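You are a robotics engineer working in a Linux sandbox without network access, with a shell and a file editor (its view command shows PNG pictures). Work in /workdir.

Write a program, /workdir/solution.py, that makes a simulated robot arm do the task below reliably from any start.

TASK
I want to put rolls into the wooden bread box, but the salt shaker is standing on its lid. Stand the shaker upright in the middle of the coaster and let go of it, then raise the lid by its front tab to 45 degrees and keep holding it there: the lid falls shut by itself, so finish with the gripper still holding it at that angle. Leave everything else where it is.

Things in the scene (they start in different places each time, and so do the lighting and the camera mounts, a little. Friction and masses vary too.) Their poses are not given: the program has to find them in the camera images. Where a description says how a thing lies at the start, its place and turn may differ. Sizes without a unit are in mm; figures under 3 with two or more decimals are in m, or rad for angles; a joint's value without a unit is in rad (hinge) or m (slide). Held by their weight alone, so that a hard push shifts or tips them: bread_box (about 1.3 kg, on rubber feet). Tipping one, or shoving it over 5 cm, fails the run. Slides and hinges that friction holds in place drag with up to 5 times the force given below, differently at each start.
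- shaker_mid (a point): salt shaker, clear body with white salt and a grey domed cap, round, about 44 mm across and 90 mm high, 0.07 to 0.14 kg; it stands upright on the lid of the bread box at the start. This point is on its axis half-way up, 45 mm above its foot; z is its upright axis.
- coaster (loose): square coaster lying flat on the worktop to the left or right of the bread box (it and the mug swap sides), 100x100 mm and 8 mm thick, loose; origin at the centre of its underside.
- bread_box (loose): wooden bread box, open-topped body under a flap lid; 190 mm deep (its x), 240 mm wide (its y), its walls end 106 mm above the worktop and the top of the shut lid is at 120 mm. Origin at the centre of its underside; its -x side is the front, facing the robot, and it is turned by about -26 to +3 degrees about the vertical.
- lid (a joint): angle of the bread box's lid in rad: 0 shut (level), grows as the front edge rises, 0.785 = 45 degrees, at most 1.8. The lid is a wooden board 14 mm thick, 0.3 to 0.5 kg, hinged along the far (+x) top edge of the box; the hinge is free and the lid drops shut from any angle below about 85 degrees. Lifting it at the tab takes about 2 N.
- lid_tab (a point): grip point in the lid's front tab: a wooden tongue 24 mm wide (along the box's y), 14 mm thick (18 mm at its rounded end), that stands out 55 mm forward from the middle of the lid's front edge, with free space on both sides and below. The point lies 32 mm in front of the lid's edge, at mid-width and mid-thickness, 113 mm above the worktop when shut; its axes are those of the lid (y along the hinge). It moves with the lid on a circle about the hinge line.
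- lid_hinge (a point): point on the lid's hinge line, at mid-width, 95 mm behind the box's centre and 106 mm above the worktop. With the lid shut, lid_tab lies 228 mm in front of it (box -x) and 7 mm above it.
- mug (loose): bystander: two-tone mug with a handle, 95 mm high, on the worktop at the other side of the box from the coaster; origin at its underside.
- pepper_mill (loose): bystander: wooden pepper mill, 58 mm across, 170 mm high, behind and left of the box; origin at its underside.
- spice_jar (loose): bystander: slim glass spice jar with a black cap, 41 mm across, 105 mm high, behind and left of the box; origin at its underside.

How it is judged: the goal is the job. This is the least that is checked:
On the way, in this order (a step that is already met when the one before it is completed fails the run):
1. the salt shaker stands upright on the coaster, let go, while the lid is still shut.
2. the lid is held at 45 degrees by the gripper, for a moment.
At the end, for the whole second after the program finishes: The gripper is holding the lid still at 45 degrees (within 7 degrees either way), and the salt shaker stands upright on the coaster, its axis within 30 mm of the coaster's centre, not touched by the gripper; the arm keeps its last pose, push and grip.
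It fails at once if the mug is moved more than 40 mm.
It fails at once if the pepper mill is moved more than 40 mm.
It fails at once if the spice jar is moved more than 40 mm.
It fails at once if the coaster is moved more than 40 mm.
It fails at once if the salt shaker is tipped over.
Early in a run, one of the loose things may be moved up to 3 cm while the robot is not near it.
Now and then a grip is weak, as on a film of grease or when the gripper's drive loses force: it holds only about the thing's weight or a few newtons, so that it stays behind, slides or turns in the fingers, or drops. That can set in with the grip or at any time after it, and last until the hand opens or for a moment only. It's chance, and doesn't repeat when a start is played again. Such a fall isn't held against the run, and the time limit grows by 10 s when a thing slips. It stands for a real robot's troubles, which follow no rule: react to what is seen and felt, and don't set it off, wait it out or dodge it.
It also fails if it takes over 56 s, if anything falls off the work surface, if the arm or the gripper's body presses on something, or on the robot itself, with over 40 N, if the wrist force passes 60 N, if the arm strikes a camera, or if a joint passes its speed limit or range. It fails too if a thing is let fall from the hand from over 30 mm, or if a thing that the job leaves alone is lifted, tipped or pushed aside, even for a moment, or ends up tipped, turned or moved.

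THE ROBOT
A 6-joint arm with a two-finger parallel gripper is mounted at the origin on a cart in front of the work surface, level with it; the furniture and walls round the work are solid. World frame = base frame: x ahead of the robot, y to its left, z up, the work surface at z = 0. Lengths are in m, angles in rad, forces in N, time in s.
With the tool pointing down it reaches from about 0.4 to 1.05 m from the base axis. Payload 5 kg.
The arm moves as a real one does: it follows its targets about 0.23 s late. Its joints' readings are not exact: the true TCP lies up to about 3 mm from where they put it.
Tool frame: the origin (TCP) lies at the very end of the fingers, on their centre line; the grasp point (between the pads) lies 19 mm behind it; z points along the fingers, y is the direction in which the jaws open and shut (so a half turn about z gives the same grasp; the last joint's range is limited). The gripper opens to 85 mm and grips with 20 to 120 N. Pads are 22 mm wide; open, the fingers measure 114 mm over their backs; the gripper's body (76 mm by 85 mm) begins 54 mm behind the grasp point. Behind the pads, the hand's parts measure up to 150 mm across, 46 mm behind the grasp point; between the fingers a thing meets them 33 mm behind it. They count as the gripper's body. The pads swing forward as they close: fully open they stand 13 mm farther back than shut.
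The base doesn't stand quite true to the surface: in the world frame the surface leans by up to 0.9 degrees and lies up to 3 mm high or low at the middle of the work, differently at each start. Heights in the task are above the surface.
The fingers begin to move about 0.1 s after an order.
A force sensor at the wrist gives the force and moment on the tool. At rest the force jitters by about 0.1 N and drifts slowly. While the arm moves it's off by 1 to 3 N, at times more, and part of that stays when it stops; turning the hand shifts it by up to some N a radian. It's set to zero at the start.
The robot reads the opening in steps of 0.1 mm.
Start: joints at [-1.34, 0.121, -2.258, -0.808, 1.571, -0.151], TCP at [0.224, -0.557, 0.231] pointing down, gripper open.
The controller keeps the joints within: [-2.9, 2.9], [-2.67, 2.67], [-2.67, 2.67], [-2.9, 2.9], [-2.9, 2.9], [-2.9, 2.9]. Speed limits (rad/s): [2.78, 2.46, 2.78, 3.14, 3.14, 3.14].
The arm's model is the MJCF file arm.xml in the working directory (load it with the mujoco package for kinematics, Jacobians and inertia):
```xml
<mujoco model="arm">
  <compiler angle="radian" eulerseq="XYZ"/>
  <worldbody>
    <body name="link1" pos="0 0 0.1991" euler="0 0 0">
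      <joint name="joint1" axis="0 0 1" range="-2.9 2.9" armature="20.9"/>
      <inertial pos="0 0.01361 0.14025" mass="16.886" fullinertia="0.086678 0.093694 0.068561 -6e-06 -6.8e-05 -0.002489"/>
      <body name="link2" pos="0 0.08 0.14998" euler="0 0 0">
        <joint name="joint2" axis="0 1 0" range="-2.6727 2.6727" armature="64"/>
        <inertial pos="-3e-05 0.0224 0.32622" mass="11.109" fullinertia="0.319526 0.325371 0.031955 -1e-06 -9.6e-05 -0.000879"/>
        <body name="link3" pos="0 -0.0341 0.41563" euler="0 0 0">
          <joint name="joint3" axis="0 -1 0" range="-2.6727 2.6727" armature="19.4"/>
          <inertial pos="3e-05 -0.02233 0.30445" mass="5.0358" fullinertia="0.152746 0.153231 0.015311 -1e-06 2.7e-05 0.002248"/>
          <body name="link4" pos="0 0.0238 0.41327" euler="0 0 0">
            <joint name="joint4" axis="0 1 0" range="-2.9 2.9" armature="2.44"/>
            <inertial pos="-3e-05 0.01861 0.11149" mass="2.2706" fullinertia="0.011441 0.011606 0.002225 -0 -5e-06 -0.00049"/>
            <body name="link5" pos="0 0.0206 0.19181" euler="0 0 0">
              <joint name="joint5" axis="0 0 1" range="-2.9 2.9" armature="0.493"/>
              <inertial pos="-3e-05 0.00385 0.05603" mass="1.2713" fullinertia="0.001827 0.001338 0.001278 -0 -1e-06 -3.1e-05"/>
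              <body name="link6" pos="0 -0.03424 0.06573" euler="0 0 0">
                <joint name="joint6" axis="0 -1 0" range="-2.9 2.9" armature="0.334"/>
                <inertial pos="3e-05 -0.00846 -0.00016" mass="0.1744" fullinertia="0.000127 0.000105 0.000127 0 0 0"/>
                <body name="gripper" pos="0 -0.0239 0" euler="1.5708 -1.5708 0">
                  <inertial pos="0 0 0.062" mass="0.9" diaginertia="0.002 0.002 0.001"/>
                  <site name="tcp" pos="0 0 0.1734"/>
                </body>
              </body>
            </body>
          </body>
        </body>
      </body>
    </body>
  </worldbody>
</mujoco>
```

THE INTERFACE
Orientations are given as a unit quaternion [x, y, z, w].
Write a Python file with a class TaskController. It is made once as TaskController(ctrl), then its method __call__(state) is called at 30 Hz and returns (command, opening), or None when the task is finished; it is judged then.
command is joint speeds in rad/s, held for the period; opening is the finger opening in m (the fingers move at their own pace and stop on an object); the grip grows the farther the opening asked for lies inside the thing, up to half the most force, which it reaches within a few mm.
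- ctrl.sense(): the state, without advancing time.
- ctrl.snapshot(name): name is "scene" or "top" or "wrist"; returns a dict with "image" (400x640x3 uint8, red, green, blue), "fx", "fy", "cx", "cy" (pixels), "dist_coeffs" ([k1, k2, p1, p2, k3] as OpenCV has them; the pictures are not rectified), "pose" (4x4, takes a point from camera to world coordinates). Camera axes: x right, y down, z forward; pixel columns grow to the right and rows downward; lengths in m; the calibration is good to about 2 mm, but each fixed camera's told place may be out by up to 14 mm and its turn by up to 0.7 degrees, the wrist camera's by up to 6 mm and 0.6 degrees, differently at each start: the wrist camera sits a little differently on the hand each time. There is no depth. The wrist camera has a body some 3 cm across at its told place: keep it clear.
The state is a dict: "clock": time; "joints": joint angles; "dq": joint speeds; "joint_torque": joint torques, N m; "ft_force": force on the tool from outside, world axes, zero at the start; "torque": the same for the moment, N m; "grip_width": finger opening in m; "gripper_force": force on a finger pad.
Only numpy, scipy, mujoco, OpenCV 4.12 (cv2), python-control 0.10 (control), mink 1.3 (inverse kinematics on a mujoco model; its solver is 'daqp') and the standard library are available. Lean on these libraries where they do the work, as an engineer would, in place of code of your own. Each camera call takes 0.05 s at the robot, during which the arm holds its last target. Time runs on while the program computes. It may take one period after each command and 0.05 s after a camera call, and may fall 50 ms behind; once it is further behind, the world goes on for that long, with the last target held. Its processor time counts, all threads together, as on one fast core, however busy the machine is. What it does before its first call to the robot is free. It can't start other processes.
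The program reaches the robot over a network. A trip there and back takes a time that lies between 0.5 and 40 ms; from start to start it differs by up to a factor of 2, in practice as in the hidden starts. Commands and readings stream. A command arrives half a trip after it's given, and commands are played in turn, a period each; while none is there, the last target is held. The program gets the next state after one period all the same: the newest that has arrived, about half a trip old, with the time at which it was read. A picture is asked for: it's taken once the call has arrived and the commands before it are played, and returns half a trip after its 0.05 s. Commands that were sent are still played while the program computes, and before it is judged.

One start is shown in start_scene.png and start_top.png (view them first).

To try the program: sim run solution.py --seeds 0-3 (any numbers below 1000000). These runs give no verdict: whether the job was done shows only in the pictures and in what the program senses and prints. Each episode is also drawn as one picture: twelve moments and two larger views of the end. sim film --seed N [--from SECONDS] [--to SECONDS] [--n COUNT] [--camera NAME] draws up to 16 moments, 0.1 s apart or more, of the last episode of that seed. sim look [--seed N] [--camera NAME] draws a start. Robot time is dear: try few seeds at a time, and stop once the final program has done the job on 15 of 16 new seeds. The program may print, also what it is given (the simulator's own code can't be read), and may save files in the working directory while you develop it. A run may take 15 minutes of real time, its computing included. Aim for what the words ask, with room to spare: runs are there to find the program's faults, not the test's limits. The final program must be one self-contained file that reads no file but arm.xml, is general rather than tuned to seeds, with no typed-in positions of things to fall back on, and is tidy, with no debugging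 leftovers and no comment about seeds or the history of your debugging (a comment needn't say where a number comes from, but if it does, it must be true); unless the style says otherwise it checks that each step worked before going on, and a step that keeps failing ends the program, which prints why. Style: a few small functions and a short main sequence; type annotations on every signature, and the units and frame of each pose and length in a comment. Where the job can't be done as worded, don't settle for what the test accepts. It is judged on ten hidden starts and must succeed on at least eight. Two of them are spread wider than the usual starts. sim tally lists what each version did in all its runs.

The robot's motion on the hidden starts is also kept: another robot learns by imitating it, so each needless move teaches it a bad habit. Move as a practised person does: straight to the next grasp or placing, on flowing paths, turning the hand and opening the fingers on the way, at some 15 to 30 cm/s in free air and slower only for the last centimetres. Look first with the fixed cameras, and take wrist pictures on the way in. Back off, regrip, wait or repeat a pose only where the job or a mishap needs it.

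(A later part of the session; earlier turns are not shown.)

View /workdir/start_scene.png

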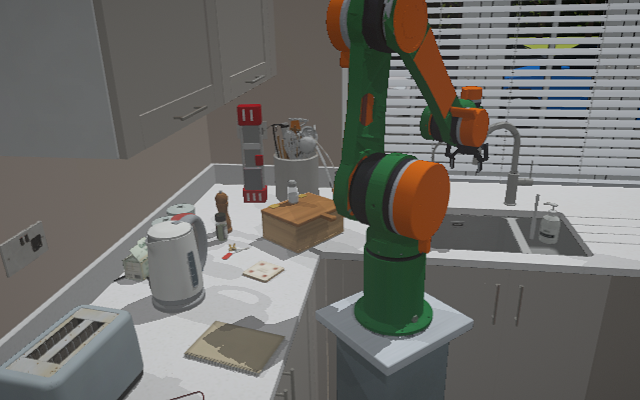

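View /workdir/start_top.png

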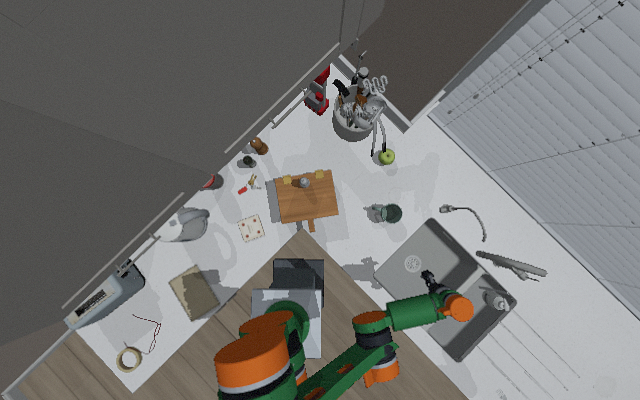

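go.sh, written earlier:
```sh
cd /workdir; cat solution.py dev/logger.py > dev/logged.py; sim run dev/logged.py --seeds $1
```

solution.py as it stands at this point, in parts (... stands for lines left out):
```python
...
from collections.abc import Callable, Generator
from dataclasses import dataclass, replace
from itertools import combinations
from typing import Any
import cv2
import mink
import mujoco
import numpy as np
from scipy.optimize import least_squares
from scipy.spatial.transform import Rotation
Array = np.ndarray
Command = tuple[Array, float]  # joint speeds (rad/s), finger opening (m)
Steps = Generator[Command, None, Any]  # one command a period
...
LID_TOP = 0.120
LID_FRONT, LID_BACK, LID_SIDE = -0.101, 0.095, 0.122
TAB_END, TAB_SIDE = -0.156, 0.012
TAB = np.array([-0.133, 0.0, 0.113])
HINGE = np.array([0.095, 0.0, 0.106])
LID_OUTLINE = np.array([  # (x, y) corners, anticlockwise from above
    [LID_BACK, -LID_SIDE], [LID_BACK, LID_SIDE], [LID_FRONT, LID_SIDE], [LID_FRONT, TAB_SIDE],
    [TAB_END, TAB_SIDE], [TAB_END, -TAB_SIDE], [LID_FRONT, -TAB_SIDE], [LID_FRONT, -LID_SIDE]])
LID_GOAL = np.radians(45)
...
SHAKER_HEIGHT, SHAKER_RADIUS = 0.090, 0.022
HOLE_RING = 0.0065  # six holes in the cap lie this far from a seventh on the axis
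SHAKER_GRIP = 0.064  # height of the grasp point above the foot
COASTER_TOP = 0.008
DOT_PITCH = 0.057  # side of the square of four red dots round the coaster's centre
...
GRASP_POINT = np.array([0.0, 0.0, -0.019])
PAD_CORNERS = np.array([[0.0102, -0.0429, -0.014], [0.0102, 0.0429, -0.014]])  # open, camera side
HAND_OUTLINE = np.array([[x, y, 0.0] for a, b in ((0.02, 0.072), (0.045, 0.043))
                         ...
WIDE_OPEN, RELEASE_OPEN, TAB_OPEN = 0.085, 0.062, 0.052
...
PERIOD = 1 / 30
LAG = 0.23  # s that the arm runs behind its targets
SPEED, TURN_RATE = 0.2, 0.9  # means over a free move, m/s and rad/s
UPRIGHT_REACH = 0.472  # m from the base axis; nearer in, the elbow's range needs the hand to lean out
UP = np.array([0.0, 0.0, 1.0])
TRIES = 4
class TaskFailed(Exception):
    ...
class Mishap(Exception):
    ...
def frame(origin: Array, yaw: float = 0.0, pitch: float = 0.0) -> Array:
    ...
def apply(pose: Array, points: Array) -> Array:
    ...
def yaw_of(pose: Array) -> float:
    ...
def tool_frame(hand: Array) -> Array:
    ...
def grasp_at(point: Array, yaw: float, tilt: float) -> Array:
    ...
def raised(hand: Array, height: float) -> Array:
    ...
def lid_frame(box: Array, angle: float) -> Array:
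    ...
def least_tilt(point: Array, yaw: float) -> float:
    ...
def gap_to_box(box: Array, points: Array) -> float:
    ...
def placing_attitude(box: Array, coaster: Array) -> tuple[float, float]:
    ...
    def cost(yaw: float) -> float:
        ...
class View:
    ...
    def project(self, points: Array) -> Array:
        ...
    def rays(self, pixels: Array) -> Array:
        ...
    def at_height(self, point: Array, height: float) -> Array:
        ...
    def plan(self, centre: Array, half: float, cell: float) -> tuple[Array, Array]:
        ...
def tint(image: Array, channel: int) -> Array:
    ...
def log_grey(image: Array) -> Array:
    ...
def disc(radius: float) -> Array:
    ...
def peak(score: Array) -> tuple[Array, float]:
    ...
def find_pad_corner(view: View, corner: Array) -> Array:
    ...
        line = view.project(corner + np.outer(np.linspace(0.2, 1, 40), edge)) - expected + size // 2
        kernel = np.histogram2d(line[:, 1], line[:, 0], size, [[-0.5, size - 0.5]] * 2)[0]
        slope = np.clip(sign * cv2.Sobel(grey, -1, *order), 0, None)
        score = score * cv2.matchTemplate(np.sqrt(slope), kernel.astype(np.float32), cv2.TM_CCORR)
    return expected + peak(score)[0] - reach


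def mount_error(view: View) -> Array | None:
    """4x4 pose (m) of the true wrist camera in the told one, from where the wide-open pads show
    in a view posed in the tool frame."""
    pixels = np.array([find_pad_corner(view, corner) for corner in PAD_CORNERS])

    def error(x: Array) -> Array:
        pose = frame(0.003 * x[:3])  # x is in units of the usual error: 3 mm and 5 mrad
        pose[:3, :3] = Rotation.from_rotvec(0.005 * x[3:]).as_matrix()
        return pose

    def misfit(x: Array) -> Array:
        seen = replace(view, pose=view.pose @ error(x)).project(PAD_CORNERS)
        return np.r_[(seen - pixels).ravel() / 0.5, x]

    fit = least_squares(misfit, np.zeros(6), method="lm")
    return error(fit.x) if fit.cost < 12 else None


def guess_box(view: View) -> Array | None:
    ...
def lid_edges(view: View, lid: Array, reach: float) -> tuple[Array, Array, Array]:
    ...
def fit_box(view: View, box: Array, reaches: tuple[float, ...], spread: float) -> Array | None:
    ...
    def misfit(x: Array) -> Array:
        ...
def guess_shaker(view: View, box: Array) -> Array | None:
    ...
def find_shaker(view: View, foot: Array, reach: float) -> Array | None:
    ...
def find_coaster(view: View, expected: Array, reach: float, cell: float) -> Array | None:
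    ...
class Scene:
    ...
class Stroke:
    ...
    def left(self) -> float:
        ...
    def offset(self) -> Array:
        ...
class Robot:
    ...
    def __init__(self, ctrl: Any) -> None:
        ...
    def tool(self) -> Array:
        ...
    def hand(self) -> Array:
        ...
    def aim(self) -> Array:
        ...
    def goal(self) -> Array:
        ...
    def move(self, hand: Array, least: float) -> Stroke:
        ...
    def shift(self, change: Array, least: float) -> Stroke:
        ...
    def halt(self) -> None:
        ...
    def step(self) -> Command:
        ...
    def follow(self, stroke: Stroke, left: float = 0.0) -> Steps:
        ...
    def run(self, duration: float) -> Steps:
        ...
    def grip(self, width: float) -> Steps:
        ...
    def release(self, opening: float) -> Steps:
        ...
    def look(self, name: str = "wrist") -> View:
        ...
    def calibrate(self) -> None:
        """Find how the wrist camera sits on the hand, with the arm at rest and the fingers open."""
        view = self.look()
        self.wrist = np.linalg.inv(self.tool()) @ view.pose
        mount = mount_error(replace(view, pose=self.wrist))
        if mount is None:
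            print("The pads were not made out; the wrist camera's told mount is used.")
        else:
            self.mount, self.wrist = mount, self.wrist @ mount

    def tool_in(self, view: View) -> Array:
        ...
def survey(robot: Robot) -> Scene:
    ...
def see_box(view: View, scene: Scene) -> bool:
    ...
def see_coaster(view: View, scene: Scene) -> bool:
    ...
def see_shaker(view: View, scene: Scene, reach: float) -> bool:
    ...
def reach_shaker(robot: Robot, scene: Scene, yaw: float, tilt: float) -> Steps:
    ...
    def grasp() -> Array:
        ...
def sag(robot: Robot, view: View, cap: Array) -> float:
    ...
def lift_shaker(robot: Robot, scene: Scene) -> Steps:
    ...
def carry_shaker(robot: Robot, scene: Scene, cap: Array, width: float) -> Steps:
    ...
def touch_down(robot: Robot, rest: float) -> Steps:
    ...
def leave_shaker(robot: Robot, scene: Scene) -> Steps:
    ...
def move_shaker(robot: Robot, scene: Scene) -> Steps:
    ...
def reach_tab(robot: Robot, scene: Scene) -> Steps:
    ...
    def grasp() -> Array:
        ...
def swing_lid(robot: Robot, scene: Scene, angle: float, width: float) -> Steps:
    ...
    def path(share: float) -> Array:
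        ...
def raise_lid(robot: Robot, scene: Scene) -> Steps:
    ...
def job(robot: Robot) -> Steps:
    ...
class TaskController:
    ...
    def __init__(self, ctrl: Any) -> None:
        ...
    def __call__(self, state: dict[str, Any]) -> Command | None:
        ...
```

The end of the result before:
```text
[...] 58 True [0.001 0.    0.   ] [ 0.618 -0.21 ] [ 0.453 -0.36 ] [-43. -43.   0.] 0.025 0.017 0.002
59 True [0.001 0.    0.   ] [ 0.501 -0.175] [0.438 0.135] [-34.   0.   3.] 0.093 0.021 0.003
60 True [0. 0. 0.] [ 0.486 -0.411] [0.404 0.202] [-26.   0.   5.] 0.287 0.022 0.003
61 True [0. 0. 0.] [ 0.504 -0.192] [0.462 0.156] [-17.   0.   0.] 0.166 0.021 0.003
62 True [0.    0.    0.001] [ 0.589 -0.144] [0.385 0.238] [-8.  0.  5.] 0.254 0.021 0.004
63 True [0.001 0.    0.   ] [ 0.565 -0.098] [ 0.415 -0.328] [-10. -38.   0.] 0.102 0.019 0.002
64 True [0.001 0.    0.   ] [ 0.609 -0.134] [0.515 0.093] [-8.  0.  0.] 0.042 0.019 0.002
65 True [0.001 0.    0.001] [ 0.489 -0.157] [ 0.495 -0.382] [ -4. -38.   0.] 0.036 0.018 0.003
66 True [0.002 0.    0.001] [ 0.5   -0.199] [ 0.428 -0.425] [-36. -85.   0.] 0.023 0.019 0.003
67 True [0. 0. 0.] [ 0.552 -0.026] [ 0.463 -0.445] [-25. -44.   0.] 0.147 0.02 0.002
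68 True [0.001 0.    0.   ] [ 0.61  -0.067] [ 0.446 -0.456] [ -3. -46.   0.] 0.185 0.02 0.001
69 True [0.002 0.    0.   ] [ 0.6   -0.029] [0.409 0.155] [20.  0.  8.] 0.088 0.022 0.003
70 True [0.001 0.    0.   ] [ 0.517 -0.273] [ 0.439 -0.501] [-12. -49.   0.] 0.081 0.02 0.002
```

```bash
cd /workdir; cat > dev/show.py <<'E'
import sys,pickle,glob,numpy as np,cv2
np.set_printoptions(precision=1,suppress=True,linewidth=200)
f=sys.argv[1] if sys.argv[1].endswith('pkl') else sorted(glob.glob('dev/r_*.pkl'))[int(sys.argv[1])]
r=pickle.load(open(f,'rb'));n=int(sys.argv[2]) if len(sys.argv)>2 else 0
t0,t1=(float(a) for a in sys.argv[3:5]) if len(sys.argv)>4 else (0,99)
rows=[(e[0]+1e-3,'   >> %s %s'%(e[1],e[2] if e[1]!='mount_error' else '')) for e in r['ev']]
ph=None
for i,l in enumerate(r['log']):
    if (n and i%n==0) or l['ph']!=ph: rows.append((l['clock'],'%s hand %s aim %s F %s w %.1f/%.0f g %.0f'%(l['ph'][-28:].ljust(28),l['hand']*1e3,l['aim'][:3]*1e3,l['ft_force'],l['grip_width']*1e3,l['op']*1e3,l['gripper_force'])))
    ph=l['ph']
for t,s in sorted(rows,key=lambda x:x[0]):
    if t0<=t<=t1: print('%.2f'%t,s)
ims=[cv2.putText(cv2.resize(s['image'],(480,300),interpolation=cv2.INTER_AREA),'%.2f'%s['t'],(5,20),0,.7,(0,0,255),2) for s in r['shots'][2:] if t0<=s['t']<=t1]
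ims+=[ims[0]*0]*(-len(ims)%4)
cv2.imwrite('dev/o.png',np.vstack([np.hstack(ims[i:i+4]) for i in range(0,len(ims),4)])[:,:,::-1])
E
bash dev/go.sh 18,25; python dev/show.py 0 3
```

View /workdir/dev/o.png

```text
seed 18: ran (14.92 s)
  peaks (forces smoothed over 0.04 s; joint_speed as a share of its limit): {'wrist_N': 47.77, 'joint_speed': 0.44}
  printed:
    dev/r_216719578.pkl
seed 25: ran (14.33 s)
  peaks (forces smoothed over 0.04 s; joint_speed as a share of its limit): {'wrist_N': 28.81, 'joint_speed': 0.47}
  printed:
    dev/r_216714058.pkl
seed 18 drawn, picture: /workdir/pics/film_7_18.png
seed 25 drawn, picture: /workdir/pics/film_7_25.png
2 run
0.00 e_shaker/reach_shaker/follow hand [  223.5  -556.5   230.8 -1189.      0.9] aim [ 223.6 -556.3  230.8] F [0. 0. 0.] w 85.4/85 g 0
0.00    >> fit_box [ 539.3 -276.3   -0.  -211.5]
0.00    >> guess_shaker [ 538.5 -211.   120. ]
0.00    >> find_coaster [ 396.2 -452.6    8. ]
0.00    >> mount_error 
0.00    >> placing_attitude (np.float64(-1.4626541713084154), 0.0)
0.20 e_shaker/reach_shaker/follow hand [  223.5  -556.5   231.  -1189.      0.6] aim [ 226.4 -553.2  230.8] F [-0.  -0.  -0.1] w 85.4/85 g 0
0.30 e_shaker/reach_shaker/follow hand [  223.8  -556.5   231.3 -1189.4    -0.1] aim [ 232.2 -546.8  230.7] F [-0.5 -0.3  0.4] w 85.0/85 g 0
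0.40 e_shaker/reach_shaker/follow hand [  226.   -554.7   231.7 -1191.7    -0.9] aim [ 240.8 -537.4  230.6] F [-0.7 -0.2  0.2] w 85.0/85 g 0
0.50 e_shaker/reach_shaker/follow hand [  230.7  -549.2   231.2 -1193.8    -0.2] aim [ 251.9 -525.3  230.5] F [-0.4 -0.4 -0.8] w 85.0/85 g 0
0.60 e_shaker/reach_shaker/follow hand [  238.2  -540.7   230.8 -1196.6     0.4] aim [ 265.2 -510.7  230.3] F [0.1 0.7 0.1] w 85.0/85 g 0
0.70 e_shaker/reach_shaker/follow hand [  248.3  -529.9   230.9 -1200.3     0.1] aim [ 280.3 -494.1  230.1] F [-0.4  0.6  0.3] w 85.0/85 g 0
0.80 e_shaker/reach_shaker/follow hand [  260.5  -516.8   231.1 -1205.1    -0.5] aim [ 297.  -475.8  229.9] F [-0.2 -0.9  0.4] w 85.0/85 g 0
0.90 e_shaker/reach_shaker/follow hand [  274.6  -501.5   231.1 -1210.9    -0.8] aim [ 315.  -456.1  229.7] F [-0.7 -0.   0. ] w 85.0/85 g 0
1.00 e_shaker/reach_shaker/follow hand [  290.4  -484.4   231.  -1217.6    -0.9] aim [ 334.  -435.2  229.5] F [-1.1 -0.5 -0.3] w 85.0/85 g 0
1.10 e_shaker/reach_shaker/follow hand [  307.5  -465.7   230.8 -1224.9    -1.1] aim [ 353.7 -413.7  229.2] F [ 0.8 -0.5 -0.4] w 85.0/85 g 0
1.20 e_shaker/reach_shaker/follow hand [  325.9  -445.7   230.7 -1232.7    -1.5] aim [ 373.8 -391.6  229. ] F [-0.5 -0.1 -0.4] w 85.0/85 g 0
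1.30 e_shaker/reach_shaker/follow hand [  345.   -424.7   230.6 -1240.8    -1.7] aim [ 394.  -369.5  228.7] F [-0.4  0.4  0.6] w 85.0/85 g 0
1.40 e_shaker/reach_shaker/follow hand [  364.7  -403.2   230.5 -1249.1    -2. ] aim [ 414.  -347.5  228.5] F [-1.2 -0.4 -0.5] w 85.0/85 g 0
1.50 e_shaker/reach_shaker/follow hand [  384.7  -381.3   230.3 -1257.4    -2.2] aim [ 433.5 -326.1  228.3] F [-0.1  1.3  1.2] w 85.0/85 g 0
1.60 e_shaker/reach_shaker/follow hand [  404.6  -359.5   230.1 -1265.8    -2.4] aim [ 452.2 -305.6  228. ] F [0.1 0.3 0.5] w 85.0/85 g 0
1.70 e_shaker/reach_shaker/follow hand [  423.5  -337.3   229.5 -1273.9    -1.7] aim [ 469.9 -286.2  227.8] F [1.2 1.1 1.7] w 85.0/85 g 0
1.80 e_shaker/reach_shaker/follow hand [  441.9  -316.    228.9 -1281.8    -1. ] aim [ 486.2 -268.3  227.6] F [-0.5  0.4  0. ] w 85.0/85 g 0
1.90 e_shaker/reach_shaker/follow hand [  459.9  -296.2   228.8 -1289.3    -1.1] aim [ 500.8 -252.3  227.4] F [-0.3 -0.8  1.6] w 85.0/85 g 0
1.97    >> fit_box [ 547.8 -277.4   -0.6 -229.9]
1.97    >> find_coaster [ 402.3 -451.9    8. ]
1.97    >> find_shaker None
2.05 e_shaker/reach_shaker/follow hand [  484.3  -269.2   228.3 -1299.3    -0.9] aim [ 513.5 -238.4  227.3] F [ 1.3 -1.1  1.6] w 85.0/85 g 0
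2.15 e_shaker/reach_shaker/follow hand [  496.7  -255.2   227.9 -1303.4    -0.4] aim [ 523.9 -227.   227.2] F [ 0.9  1.1 -0.7] w 85.0/85 g 0
2.25 e_shaker/reach_shaker/follow hand [  507.2  -243.2   227.7 -1309.7    -0.4] aim [ 531.9 -218.4  227. ] F [0.1 0.2 1.1] w 85.0/85 g 0
2.25    >> fit_box [ 547.3 -277.3   -0.9 -230.7]
2.25    >> find_coaster None
2.25    >> find_shaker [ 551.1 -207.4  119.1]
2.41 e_shaker/reach_shaker/follow hand [  522.   -227.7   227.9 -1315.3    -1.1] aim [ 538.9 -212.3  226.8] F [ 0.6 -0.5  0.5] w 85.0/85 g 0
2.51 e_shaker/reach_shaker/follow hand [  528.8  -221.5   227.9 -1319.8    -1.4] aim [ 544.2 -209.4  226.6] F [-0.9 -0.2  0.1] w 85.0/85 g 0
2.61 e_shaker/reach_shaker/follow hand [  535.2  -216.4   227.7 -1323.1    -1.2] aim [ 547.9 -208.3  224.2] F [-0.2  0.1  0.2] w 85.0/85 g 0
2.71 e_shaker/reach_shaker/follow hand [  540.8  -212.7   227.1 -1324.4    -0.8] aim [ 550.5 -207.5  218.3] F [-0.1 -0.1 -0. ] w 85.0/85 g 0
2.81 e_shaker/reach_shaker/follow hand [  545.5  -210.5   225.4 -1325.3    -1.4] aim [ 551.1 -207.4  210. ] F [ 0.6 -0.6  0.5] w 85.0/85 g 0
2.91 e_shaker/reach_shaker/follow hand [  548.8  -209.4   221.2 -1325.7    -2.2] aim [ 551.1 -207.4  200.2] F [0.1 0.1 0.5] w 85.0/85 g 0
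2.91    >> find_shaker [ 550.  -207.3  119.1]
3.06 e_shaker/reach_shaker/follow hand [  551.4  -208.8   210.7 -1326.1    -1.4] aim [ 550.9 -207.4  189.9] F [-0.1  0.   0. ] w 85.0/85 g 0
3.16 e_shaker/reach_shaker/follow hand [  551.4  -208.4   203.  -1326.3    -0.6] aim [ 550.6 -207.3  180.2] F [-0.5  0.5  0.6] w 85.0/85 g 0
3.26 e_shaker/reach_shaker/follow hand [  551.4  -208.1   194.9 -1326.3    -1.3] aim [ 550.3 -207.3  171.9] F [-1.1 -0.4 -0.4] w 85.0/85 g 0
3.36 e_shaker/reach_shaker/follow hand [  551.   -207.8   185.6 -1326.2    -0.7] aim [ 550.1 -207.3  166.2] F [ 0.1 -0.3  0.1] w 85.0/85 g 0
3.46 e_shaker/reach_shaker/follow hand [  550.4  -207.5   176.3 -1326.2     0.8] aim [ 550.  -207.3  164.1] F [ 0.1  0.  -0.2] w 85.0/85 g 0
3.49 move_shaker/lift_shaker/grip hand [  550.2  -207.4   173.5 -1326.2     1.3] aim [ 550.  -207.3  164.1] F [ 0.2  0.1 -0.6] w 85.0/27 g 0
3.56 move_shaker/lift_shaker/grip hand [  549.9  -207.2   169.1 -1326.2     2.1] aim [ 550.  -207.3  164.1] F [-0.6 -0.2  0.1] w 85.0/27 g 0
3.66 move_shaker/lift_shaker/grip hand [  549.8  -207.1   165.6 -1326.2     2.1] aim [ 550.  -207.3  164.1] F [-0.1  0.1 -0.5] w 77.2/27 g 0
3.76 move_shaker/lift_shaker/grip hand [  550.3  -207.4   165.4 -1326.2     0.2] aim [ 550.  -207.3  164.1] F [-0.4  0.3 -0.2] w 63.4/27 g 0
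3.86 move_shaker/lift_shaker/grip hand [  550.8  -207.7   166.1 -1326.2    -1.7] aim [ 550.  -207.3  164.1] F [-0.2  0.2  0.6] w 48.6/27 g 0
3.96 move_shaker/lift_shaker/grip hand [  551.1  -207.8   166.5 -1326.2    -2.8] aim [ 550.  -207.3  164.1] F [-1.7  1.1 13.6] w 34.5/27 g 58
4.03 ve_shaker/lift_shaker/follow hand [  551.2  -207.9   166.6 -1326.2    -3.3] aim [ 550.  -207.3  164.6] F [-1.8  1.1  6.7] w 34.3/27 g 58
4.03    >> find_shaker [ 552.1 -206.5  119.1]
4.11 ve_shaker/lift_shaker/follow hand [  551.2  -207.9   166.6 -1326.2    -3.3] aim [ 550.  -207.3  165.9] F [-2.   1.3 11. ] w 34.3/27 g 59
4.21 ve_shaker/lift_shaker/follow hand [  551.2  -207.9   166.6 -1326.2    -3.3] aim [ 550.  -207.3  173.1] F [-2.4  1.3 11. ] w 34.3/27 g 59
4.31 ve_shaker/lift_shaker/follow hand [  550.5  -207.5   166.7 -1326.2    -1.2] aim [ 550.  -207.3  181.9] F [ 0.7 -0.5  4.8] w 34.3/27 g 58
4.41 ve_shaker/lift_shaker/follow hand [  548.6  -206.4   168.7 -1326.2     3.6] aim [ 550.  -207.3  187.6] F [-0.4  0.2 -1.7] w 34.3/27 g 59
4.51 move_shaker/carry_shaker     hand [  548.9  -206.6   176.5 -1326.2     2.2] aim [ 549.8 -207.7  188.1] F [ 0.1  0.2 -1.3] w 34.3/27 g 59
4.51    >> find_shaker [ 550.  -205.3  128.9]
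4.51    >> sag -4.2591029425722105e-05
4.51    >> placing_attitude (np.float64(-1.4543098374588102), 0.0)
4.66 move_shaker/carry_shaker     hand [  551.5  -208.1   189.  -1326.1    -5.4] aim [ 546.4 -213.2  188.1] F [-0.1  0.4  0.1] w 34.3/27 g 59
4.76 move_shaker/carry_shaker     hand [  551.   -208.6   190.1 -1325.1    -4.7] aim [ 539.5 -224.6  188.1] F [ 0.1  0.7 -0.8] w 34.3/27 g 59
4.86 move_shaker/carry_shaker     hand [  548.5  -212.8   189.2 -1326.3    -2.6] aim [ 529.7 -240.8  188.1] F [ 0.8  0.3 -0.5] w 34.3/27 g 59
4.96 move_shaker/carry_shaker     hand [  542.4  -221.9   187.7 -1331.2    -0.3] aim [ 517.5 -260.9  188.1] F [-1.   1.  -1.1] w 34.3/27 g 59
5.06 move_shaker/carry_shaker     hand [  533.2  -235.6   186.9 -1339.4     1.4] aim [ 503.7 -283.7  188.1] F [-0.2  0.  -1.3] w 34.3/27 g 59
5.16 move_shaker/carry_shaker     hand [  522.2  -253.5   187.3 -1349.5     1.4] aim [ 488.7 -308.4  188.1] F [-0.8 -0.1 -0.4] w 34.3/27 g 59
5.26 move_shaker/carry_shaker     hand [  509.9  -274.6   188.  -1360.8     0.5] aim [ 473.2 -334.   188.1] F [-0.7  0.3  1. ] w 34.3/27 g 59
5.36 move_shaker/carry_shaker     hand [  496.1  -297.8   188.1 -1373.3     0.4] aim [ 457.8 -359.4  188.1] F [ 0.7  0.2 -2.4] w 34.3/27 g 59
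5.42    >> find_coaster [ 401.9 -451.4    8. ]
5.51 move_shaker/carry_shaker     hand [  473.1  -333.8   187.9 -1393.5     0.6] aim [ 443.1 -383.6  188.1] F [-1.1 -1.4 -1.7] w 34.3/27 g 59
5.61 move_shaker/carry_shaker     hand [  460.1  -354.6   188.  -1406.      0.4] aim [ 429.6 -405.7  188.1] F [-0.4 -0.  -1.7] w 34.3/27 g 59
5.71 move_shaker/carry_shaker     hand [  448.1  -374.2   188.  -1415.1     0.4] aim [ 418.  -424.5  188.1] F [ 0.5 -0.1 -0.9] w 34.3/27 g 59
5.81 move_shaker/carry_shaker     hand [  435.8  -394.5   188.1 -1425.7     0.3] aim [ 408.9 -439.2  187.7] F [-1.  -1.8 -1.3] w 34.3/27 g 59
5.91 move_shaker/carry_shaker     hand [  424.   -413.6   188.  -1436.3     0.3] aim [ 402.9 -448.9  182. ] F [-0.9  0.3 -1.5] w 34.3/27 g 59
6.01 move_shaker/carry_shaker     hand [  414.   -429.8   187.3 -1445.3    -0.2] aim [ 400.7 -452.6  170.9] F [-0.5 -0.1 -0.9] w 34.3/27 g 59
6.11 move_shaker/carry_shaker     hand [  407.7  -442.    184.4 -1451.1    -3.2] aim [ 400.6 -452.6  155.8] F [-1.5 -0.1 -0.1] w 34.3/27 g 59
6.21 move_shaker/carry_shaker     hand [  404.4  -448.6   176.2 -1453.3    -4.6] aim [ 400.6 -452.6  138.2] F [-1.   0.5 -0.2] w 34.3/27 g 59
6.31 move_shaker/carry_shaker     hand [  403.4  -451.8   163.4 -1453.4    -4.5] aim [ 400.6 -452.6  119.6] F [-0.5 -0.  -0.9] w 34.3/27 g 59
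6.41 move_shaker/carry_shaker     hand [  402.9  -453.1   147.4 -1453.2    -3.7] aim [ 400.6 -452.6  101.5] F [ 0.2  0.2 -0.9] w 34.3/27 g 59
6.51 move_shaker/carry_shaker     hand [  402.3  -453.2   129.3 -1453.1    -1.9] aim [ 400.6 -452.6   85.4] F [ 0.3 -0.5 -0.4] w 34.3/27 g 59
6.61 move_shaker/carry_shaker     hand [  401.8  -452.8   110.8 -1453.1     0.2] aim [ 400.6 -452.6   72.8] F [-0.4 -0.6 -1.3] w 34.3/27 g 59
6.71 move_shaker/carry_shaker     hand [  400.8  -451.5    92.8 -1453.1     3.8] aim [ 400.6 -452.6   65.1] F [-0.1 -0.2 -0.2] w 34.3/27 g 59
6.81 move_shaker/carry_shaker     hand [  400.   -450.3    77.6 -1453.1     7.1] aim [ 400.6 -452.6   63.5] F [-0.6  0.7 -1.8] w 34.3/27 g 59
6.84 aker/carry_shaker/touch_down hand [  399.8  -450.1    73.5 -1453.1     7.8] aim [ 400.6 -452.6   63. ] F [-1.1 -0.3 -1. ] w 34.3/27 g 59
6.91 aker/carry_shaker/touch_down hand [  399.6  -449.9    67.3 -1453.2     8.7] aim [ 400.6 -452.6   62. ] F [-0.8  0.1 -1.8] w 34.3/27 g 59
7.01 aker/carry_shaker/touch_down hand [  400.   -450.7    63.6 -1453.5     6.3] aim [ 400.6 -452.6   60.5] F [-0.4  0.3 -1.2] w 34.3/27 g 59
7.11 aker/carry_shaker/touch_down hand [  401.   -452.6    64.4 -1453.8    -0.2] aim [ 400.6 -452.6   59. ] F [-0.2  0.2 -1. ] w 34.3/27 g 59
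7.21 aker/carry_shaker/touch_down hand [  401.7  -453.9    64.9 -1454.     -4.5] aim [ 400.6 -452.6   57.5] F [ 0.1  0.3 -0.4] w 34.3/27 g 59
7.31 aker/carry_shaker/touch_down hand [  401.6  -453.9    63.1 -1454.1    -4.6] aim [ 400.6 -452.6   56. ] F [ 0.   0.4 -0.7] w 34.3/27 g 59
7.41 aker/carry_shaker/touch_down hand [  401.2  -453.4    60.  -1454.2    -2.4] aim [ 400.6 -452.6   54.5] F [-0.7 -0.3 -1.2] w 34.3/27 g 59
7.51 _shaker/leave_shaker/release hand [  401.   -453.1    57.5 -1454.2    -1.1] aim [ 401.  -453.1   57.5] F [-2.4  3.1 22. ] w 34.3/62 g 62
7.61 _shaker/leave_shaker/release hand [  401.7  -454.2    57.4 -1454.2    -4.7] aim [ 401.  -453.1   57.5] F [-3.7  5.5 32.2] w 34.3/62 g 64
7.71 _shaker/leave_shaker/release hand [  401.4  -453.7    56.5 -1454.2    -2. ] aim [ 401.  -453.1   57.5] F [-0.1  0.3 -0.4] w 47.5/62 g 0
7.74 e_shaker/leave_shaker/follow hand [  401.3  -453.6    56.5 -1454.2    -1.6] aim [ 401.  -453.1   58.1] F [-0.2  0.   0.1] w 52.4/62 g 0
7.81 e_shaker/leave_shaker/follow hand [  401.4  -453.7    56.9 -1454.2    -1.8] aim [ 401.  -453.1   62.5] F [-0.1  0.2  0.3] w 61.3/62 g 0
7.91 e_shaker/leave_shaker/follow hand [  401.5  -453.8    58.  -1454.2    -1.7] aim [ 401.  -453.1   75.6] F [-0.3 -0.3 -0. ] w 62.0/62 g 0
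8.01 e_shaker/leave_shaker/follow hand [  401.   -453.2    61.  -1454.2     1.2] aim [ 401.  -453.1   93.5] F [ 0.2  0.2 -0.2] w 62.0/62 g 0
8.11 e_shaker/leave_shaker/follow hand [  400.5  -452.5    69.8 -1454.2     3.8] aim [ 401.  -453.1  113. ] F [ 0.6  0.2 -0. ] w 62.0/62 g 0
8.14    >> find_coaster [ 403.7 -448.     8. ]
8.14    >> find_shaker [ 402.8 -452.9    9.9]
8.14 raise_lid/reach_tab/follow   hand [  400.5  -452.4    74.3 -1454.2     3.7] aim [ 401.  -452.7  119.3] F [ 0.4  0.4 -0.6] w 62.0/62 g 0
8.26 raise_lid/reach_tab/follow   hand [  401.2  -453.6    94.5 -1454.2    -0.8] aim [ 401.2 -449.9  130.9] F [ 0. -1.  1.] w 62.0/62 g 0
8.36 raise_lid/reach_tab/follow   hand [  401.9  -454.7   111.6 -1451.9    -6.3] aim [ 401.9 -441.   144. ] F [ 0.  -0.  -0.5] w 62.0/62 g 0
8.46 raise_lid/reach_tab/follow   hand [  401.8  -452.3   125.7 -1434.2    -5.8] aim [ 403.1 -427.4  149.1] F [-0.8 -0.7  0.1] w 62.0/62 g 0
8.56 raise_lid/reach_tab/follow   hand [  402.5  -446.    138.8 -1393.1    -7.4] aim [ 404.5 -410.   149.1] F [ 0.   0.2 -0.6] w 62.0/62 g 0
8.66 raise_lid/reach_tab/follow   hand [  403.9  -435.4   148.4 -1327.1   -11.1] aim [ 406.1 -389.9  149.1] F [0.1 0.4 2.2] w 62.0/62 g 0
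8.76 raise_lid/reach_tab/follow   hand [  405.1  -420.1   151.8 -1238.7   -10.6] aim [ 407.9 -368.   149.1] F [-0.6  0.2  1.2] w 62.0/62 g 0
8.86 raise_lid/reach_tab/follow   hand [  406.2  -401.1   151.5 -1132.2    -6.6] aim [ 409.7 -345.4  149.1] F [ 1.4 -0.4  0.2] w 62.0/62 g 0
8.96 raise_lid/reach_tab/follow   hand [  407.7  -380.2   150.9 -1012.5    -4.2] aim [ 411.6 -322.9  149.1] F [ 1.7 -0.4  0.5] w 62.0/52 g 0
9.06 raise_lid/reach_tab/follow   hand [ 409.5 -358.4  150.8 -885.2   -3.3] aim [ 413.3 -301.6  149.1] F [ 0.9  0.  -0.3] w 62.0/52 g 0
9.16 raise_lid/reach_tab/follow   hand [ 411.4 -336.4  151.  -755.9   -3.3] aim [ 414.9 -282.5  149.1] F [-0.9  0.  -0.3] w 52.1/52 g 0
9.26 raise_lid/reach_tab/follow   hand [ 413.2 -315.   151.2 -630.5   -3.4] aim [ 416.2 -266.5  149.2] F [-0.   0.1 -0.5] w 52.0/52 g 0
9.26    >> fit_box [ 548.8 -276.8    1.4 -230.2]
9.41 raise_lid/reach_tab/follow   hand [ 415.3 -287.7  151.3 -472.6   -3.2] aim [ 417.8 -254.5  149.8] F [-0.1 -0.4  0.6] w 52.0/52 g 0
9.51 raise_lid/reach_tab/follow   hand [ 416.4 -274.5  151.4 -392.6   -3.1] aim [ 419.  -247.6  146.9] F [ 0.1  0.6 -0.1] w 52.0/52 g 0
9.61 raise_lid/reach_tab/follow   hand [ 417.9 -263.4  151.6 -325.2   -4. ] aim [ 419.3 -246.4  139.9] F [ 0.   0.8 -0.3] w 52.0/52 g 0
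9.68    >> fit_box [ 548.7 -276.1    1.4 -229.1]
9.77 raise_lid/reach_tab/follow   hand [ 420.4 -253.1  149.3 -261.4   -9.4] aim [ 419.3 -246.4  130.3] F [-0.5 -0.2  0.1] w 52.0/52 g 0
9.87 raise_lid/reach_tab/follow   hand [ 420.2 -250.1  142.5 -245.1   -5.7] aim [ 419.3 -246.3  119.9] F [-0.9  0.6 -0. ] w 52.0/52 g 0
9.97 raise_lid/reach_tab/follow   hand [ 420.  -248.8  134.1 -237.8   -2.9] aim [ 419.2 -246.2  109.9] F [-0.1 -0.5  0.2] w 52.0/52 g 0
10.07 raise_lid/reach_tab/follow   hand [ 419.7 -248.1  124.7 -234.4   -1.3] aim [ 419.2 -246.   101.7] F [-0.4  0.3  0. ] w 52.0/52 g 0
10.17 raise_lid/reach_tab/follow   hand [ 419.2 -247.5  114.6 -232.8    0.9] aim [ 419.2 -245.9   96.5] F [ 0.6  0.  -0.6] w 52.0/52 g 0
10.27 raise_lid/grip               hand [ 418.5 -246.7  105.  -231.9    3.8] aim [ 419.2 -245.9   95.4] F [ 0.3  0.6 -0. ] w 52.0/10 g 0
10.37 raise_lid/grip               hand [ 417.6 -245.8   97.7 -231.3    6.9] aim [ 419.2 -245.9   95.4] F [ 0.5 -0.3 -0.4] w 52.0/10 g 0
10.47 raise_lid/grip               hand [ 417.7 -245.5   94.9 -230.6    6.4] aim [ 419.2 -245.9   95.4] F [-0.4  0.2 -0.2] w 38.8/10 g 0
10.57 raise_lid/grip               hand [ 418.8 -246.    96.  -229.8    1.6] aim [ 419.2 -245.9   95.4] F [ 0.6 11.   1.3] w 23.8/10 g 9
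10.67 raise_lid/swing_lid          hand [ 419.4 -246.3   96.9 -229.    -1.1] aim [ 419.1 -245.9   95.6] F [-4.   1.8 -2.3] w 23.1/10 g 59
10.82 raise_lid/swing_lid          hand [ 419.7 -246.5   97.2 -228.8   -2.5] aim [ 419.  -245.9   98.2] F [-3.1  0.8 -2.5] w 23.1/10 g 59
10.92 raise_lid/swing_lid          hand [ 419.2 -245.9   96.4 -228.5    1.2] aim [ 418.9 -245.9  103.7] F [ 3.3 -2.6 -1.3] w 23.1/10 g 59
11.02 raise_lid/swing_lid          hand [ 418.3 -245.4   96.  -228.9   15.1] aim [ 418.9 -245.9  111.6] F [ 6.7 -3.1  6.5] w 23.1/10 g 60
11.12 raise_lid/swing_lid          hand [ 417.6 -244.8   98.6 -229.2   37.6] aim [ 419.3 -246.   121.6] F [ 3.6 -2.8 -0.4] w 23.1/10 g 59
11.22 raise_lid/swing_lid          hand [ 417.5 -244.8  105.1 -229.4   66.5] aim [ 420.3 -246.2  133.3] F [-2.1  1.2  0.8] w 23.1/10 g 59
11.32 raise_lid/swing_lid          hand [ 418.  -245.   114.2 -229.5  103.4] aim [ 422.1 -246.6  146.2] F [-5.7  2.3  0.7] w 23.1/10 g 59
11.42 raise_lid/swing_lid          hand [ 419.6 -245.9  125.7 -229.4  146.5] aim [ 424.8 -247.2  160. ] F [-5.3  2.8  1.7] w 23.1/10 g 59
11.52 raise_lid/swing_lid          hand [ 422.  -246.8  138.6 -229.3  196.5] aim [ 428.6 -248.1  174.1] F [-4.4  1.6  0.4] w 23.1/10 g 59
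11.62 raise_lid/swing_lid          hand [ 425.  -247.7  152.3 -229.5  252.3] aim [ 433.3 -249.2  188.3] F [-4.1  3.6  0.2] w 23.1/10 g 59
11.72 raise_lid/swing_lid          hand [ 428.5 -248.6  166.4 -229.6  312.7] aim [ 438.8 -250.5  201.9] F [-3.9  3.4 -0.2] w 23.1/10 g 59
11.82 raise_lid/swing_lid          hand [ 432.9 -249.6  180.5 -229.7  375.6] aim [ 445.  -251.9  214.8] F [-2.4  4.4 -0.8] w 23.1/10 g 59
11.92 raise_lid/swing_lid          hand [ 438.2 -250.7  194.9 -229.9  438. ] aim [ 451.4 -253.5  226.4] F [ 2.5  1.3 -4.1] w 23.1/10 g 59
12.02 raise_lid/swing_lid          hand [ 444.  -252.1  208.5 -229.8  500. ] aim [ 457.9 -255.   236.7] F [ 3.   0.7 -4.8] w 23.1/10 g 59
12.12 raise_lid/swing_lid          hand [ 450.  -253.5  220.6 -229.7  560.3] aim [ 464.  -256.4  245.3] F [ 2.   0.1 -6.8] w 23.1/10 g 59
12.22 raise_lid/swing_lid          hand [ 456.1 -254.8  231.3 -229.7  616.4] aim [ 469.2 -257.6  252.1] F [ 2.1  0.7 -5.2] w 23.1/10 g 59
12.32 raise_lid/swing_lid          hand [ 462.1 -256.2  240.5 -229.6  666.1] aim [ 473.1 -258.5  256.9] F [ 1.9  0.8 -6.6] w 23.1/10 g 59
12.42 raise_lid/swing_lid          hand [ 467.5 -257.4  247.9 -229.4  708. ] aim [ 475.5 -259.1  259.6] F [ 2.9  0.6 -7.1] w 23.1/10 g 59
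12.52 raise_lid/swing_lid          hand [ 471.9 -258.4  253.5 -229.2  740.5] aim [ 475.9 -259.2  260.2] F [ 0.8  1.3 -4. ] w 23.1/10 g 59
12.62 raise_lid/swing_lid          hand [ 474.9 -259.   257.  -229.1  762.1] aim [ 475.9 -259.2  260.2] F [-0.1  1.5 -3.7] w 23.1/10 g 59
12.72 raise_lid/swing_lid          hand [ 476.  -259.3  258.7 -228.9  773.6] aim [ 475.9 -259.2  260.2] F [ 2.5 -0.5 -5.8] w 23.1/10 g 59
12.82 raise_lid/swing_lid          hand [ 475.5 -259.   259.6 -229.   779.7] aim [ 475.9 -259.2  260.2] F [ 2.6 -0.9 -5.7] w 23.1/10 g 59
12.92 raise_lid/swing_lid          hand [ 475.2 -258.9  260.5 -229.3  781.9] aim [ 475.9 -259.2  260.2] F [ 1.6 -0.6 -6.4] w 23.1/10 g 59
12.98                              hand [ 475.4 -259.   261.  -229.4  782.3] aim [ 475.9 -259.2  260.2] F [ 1.8  0.2 -6.4] w 23.1/10 g 59
```

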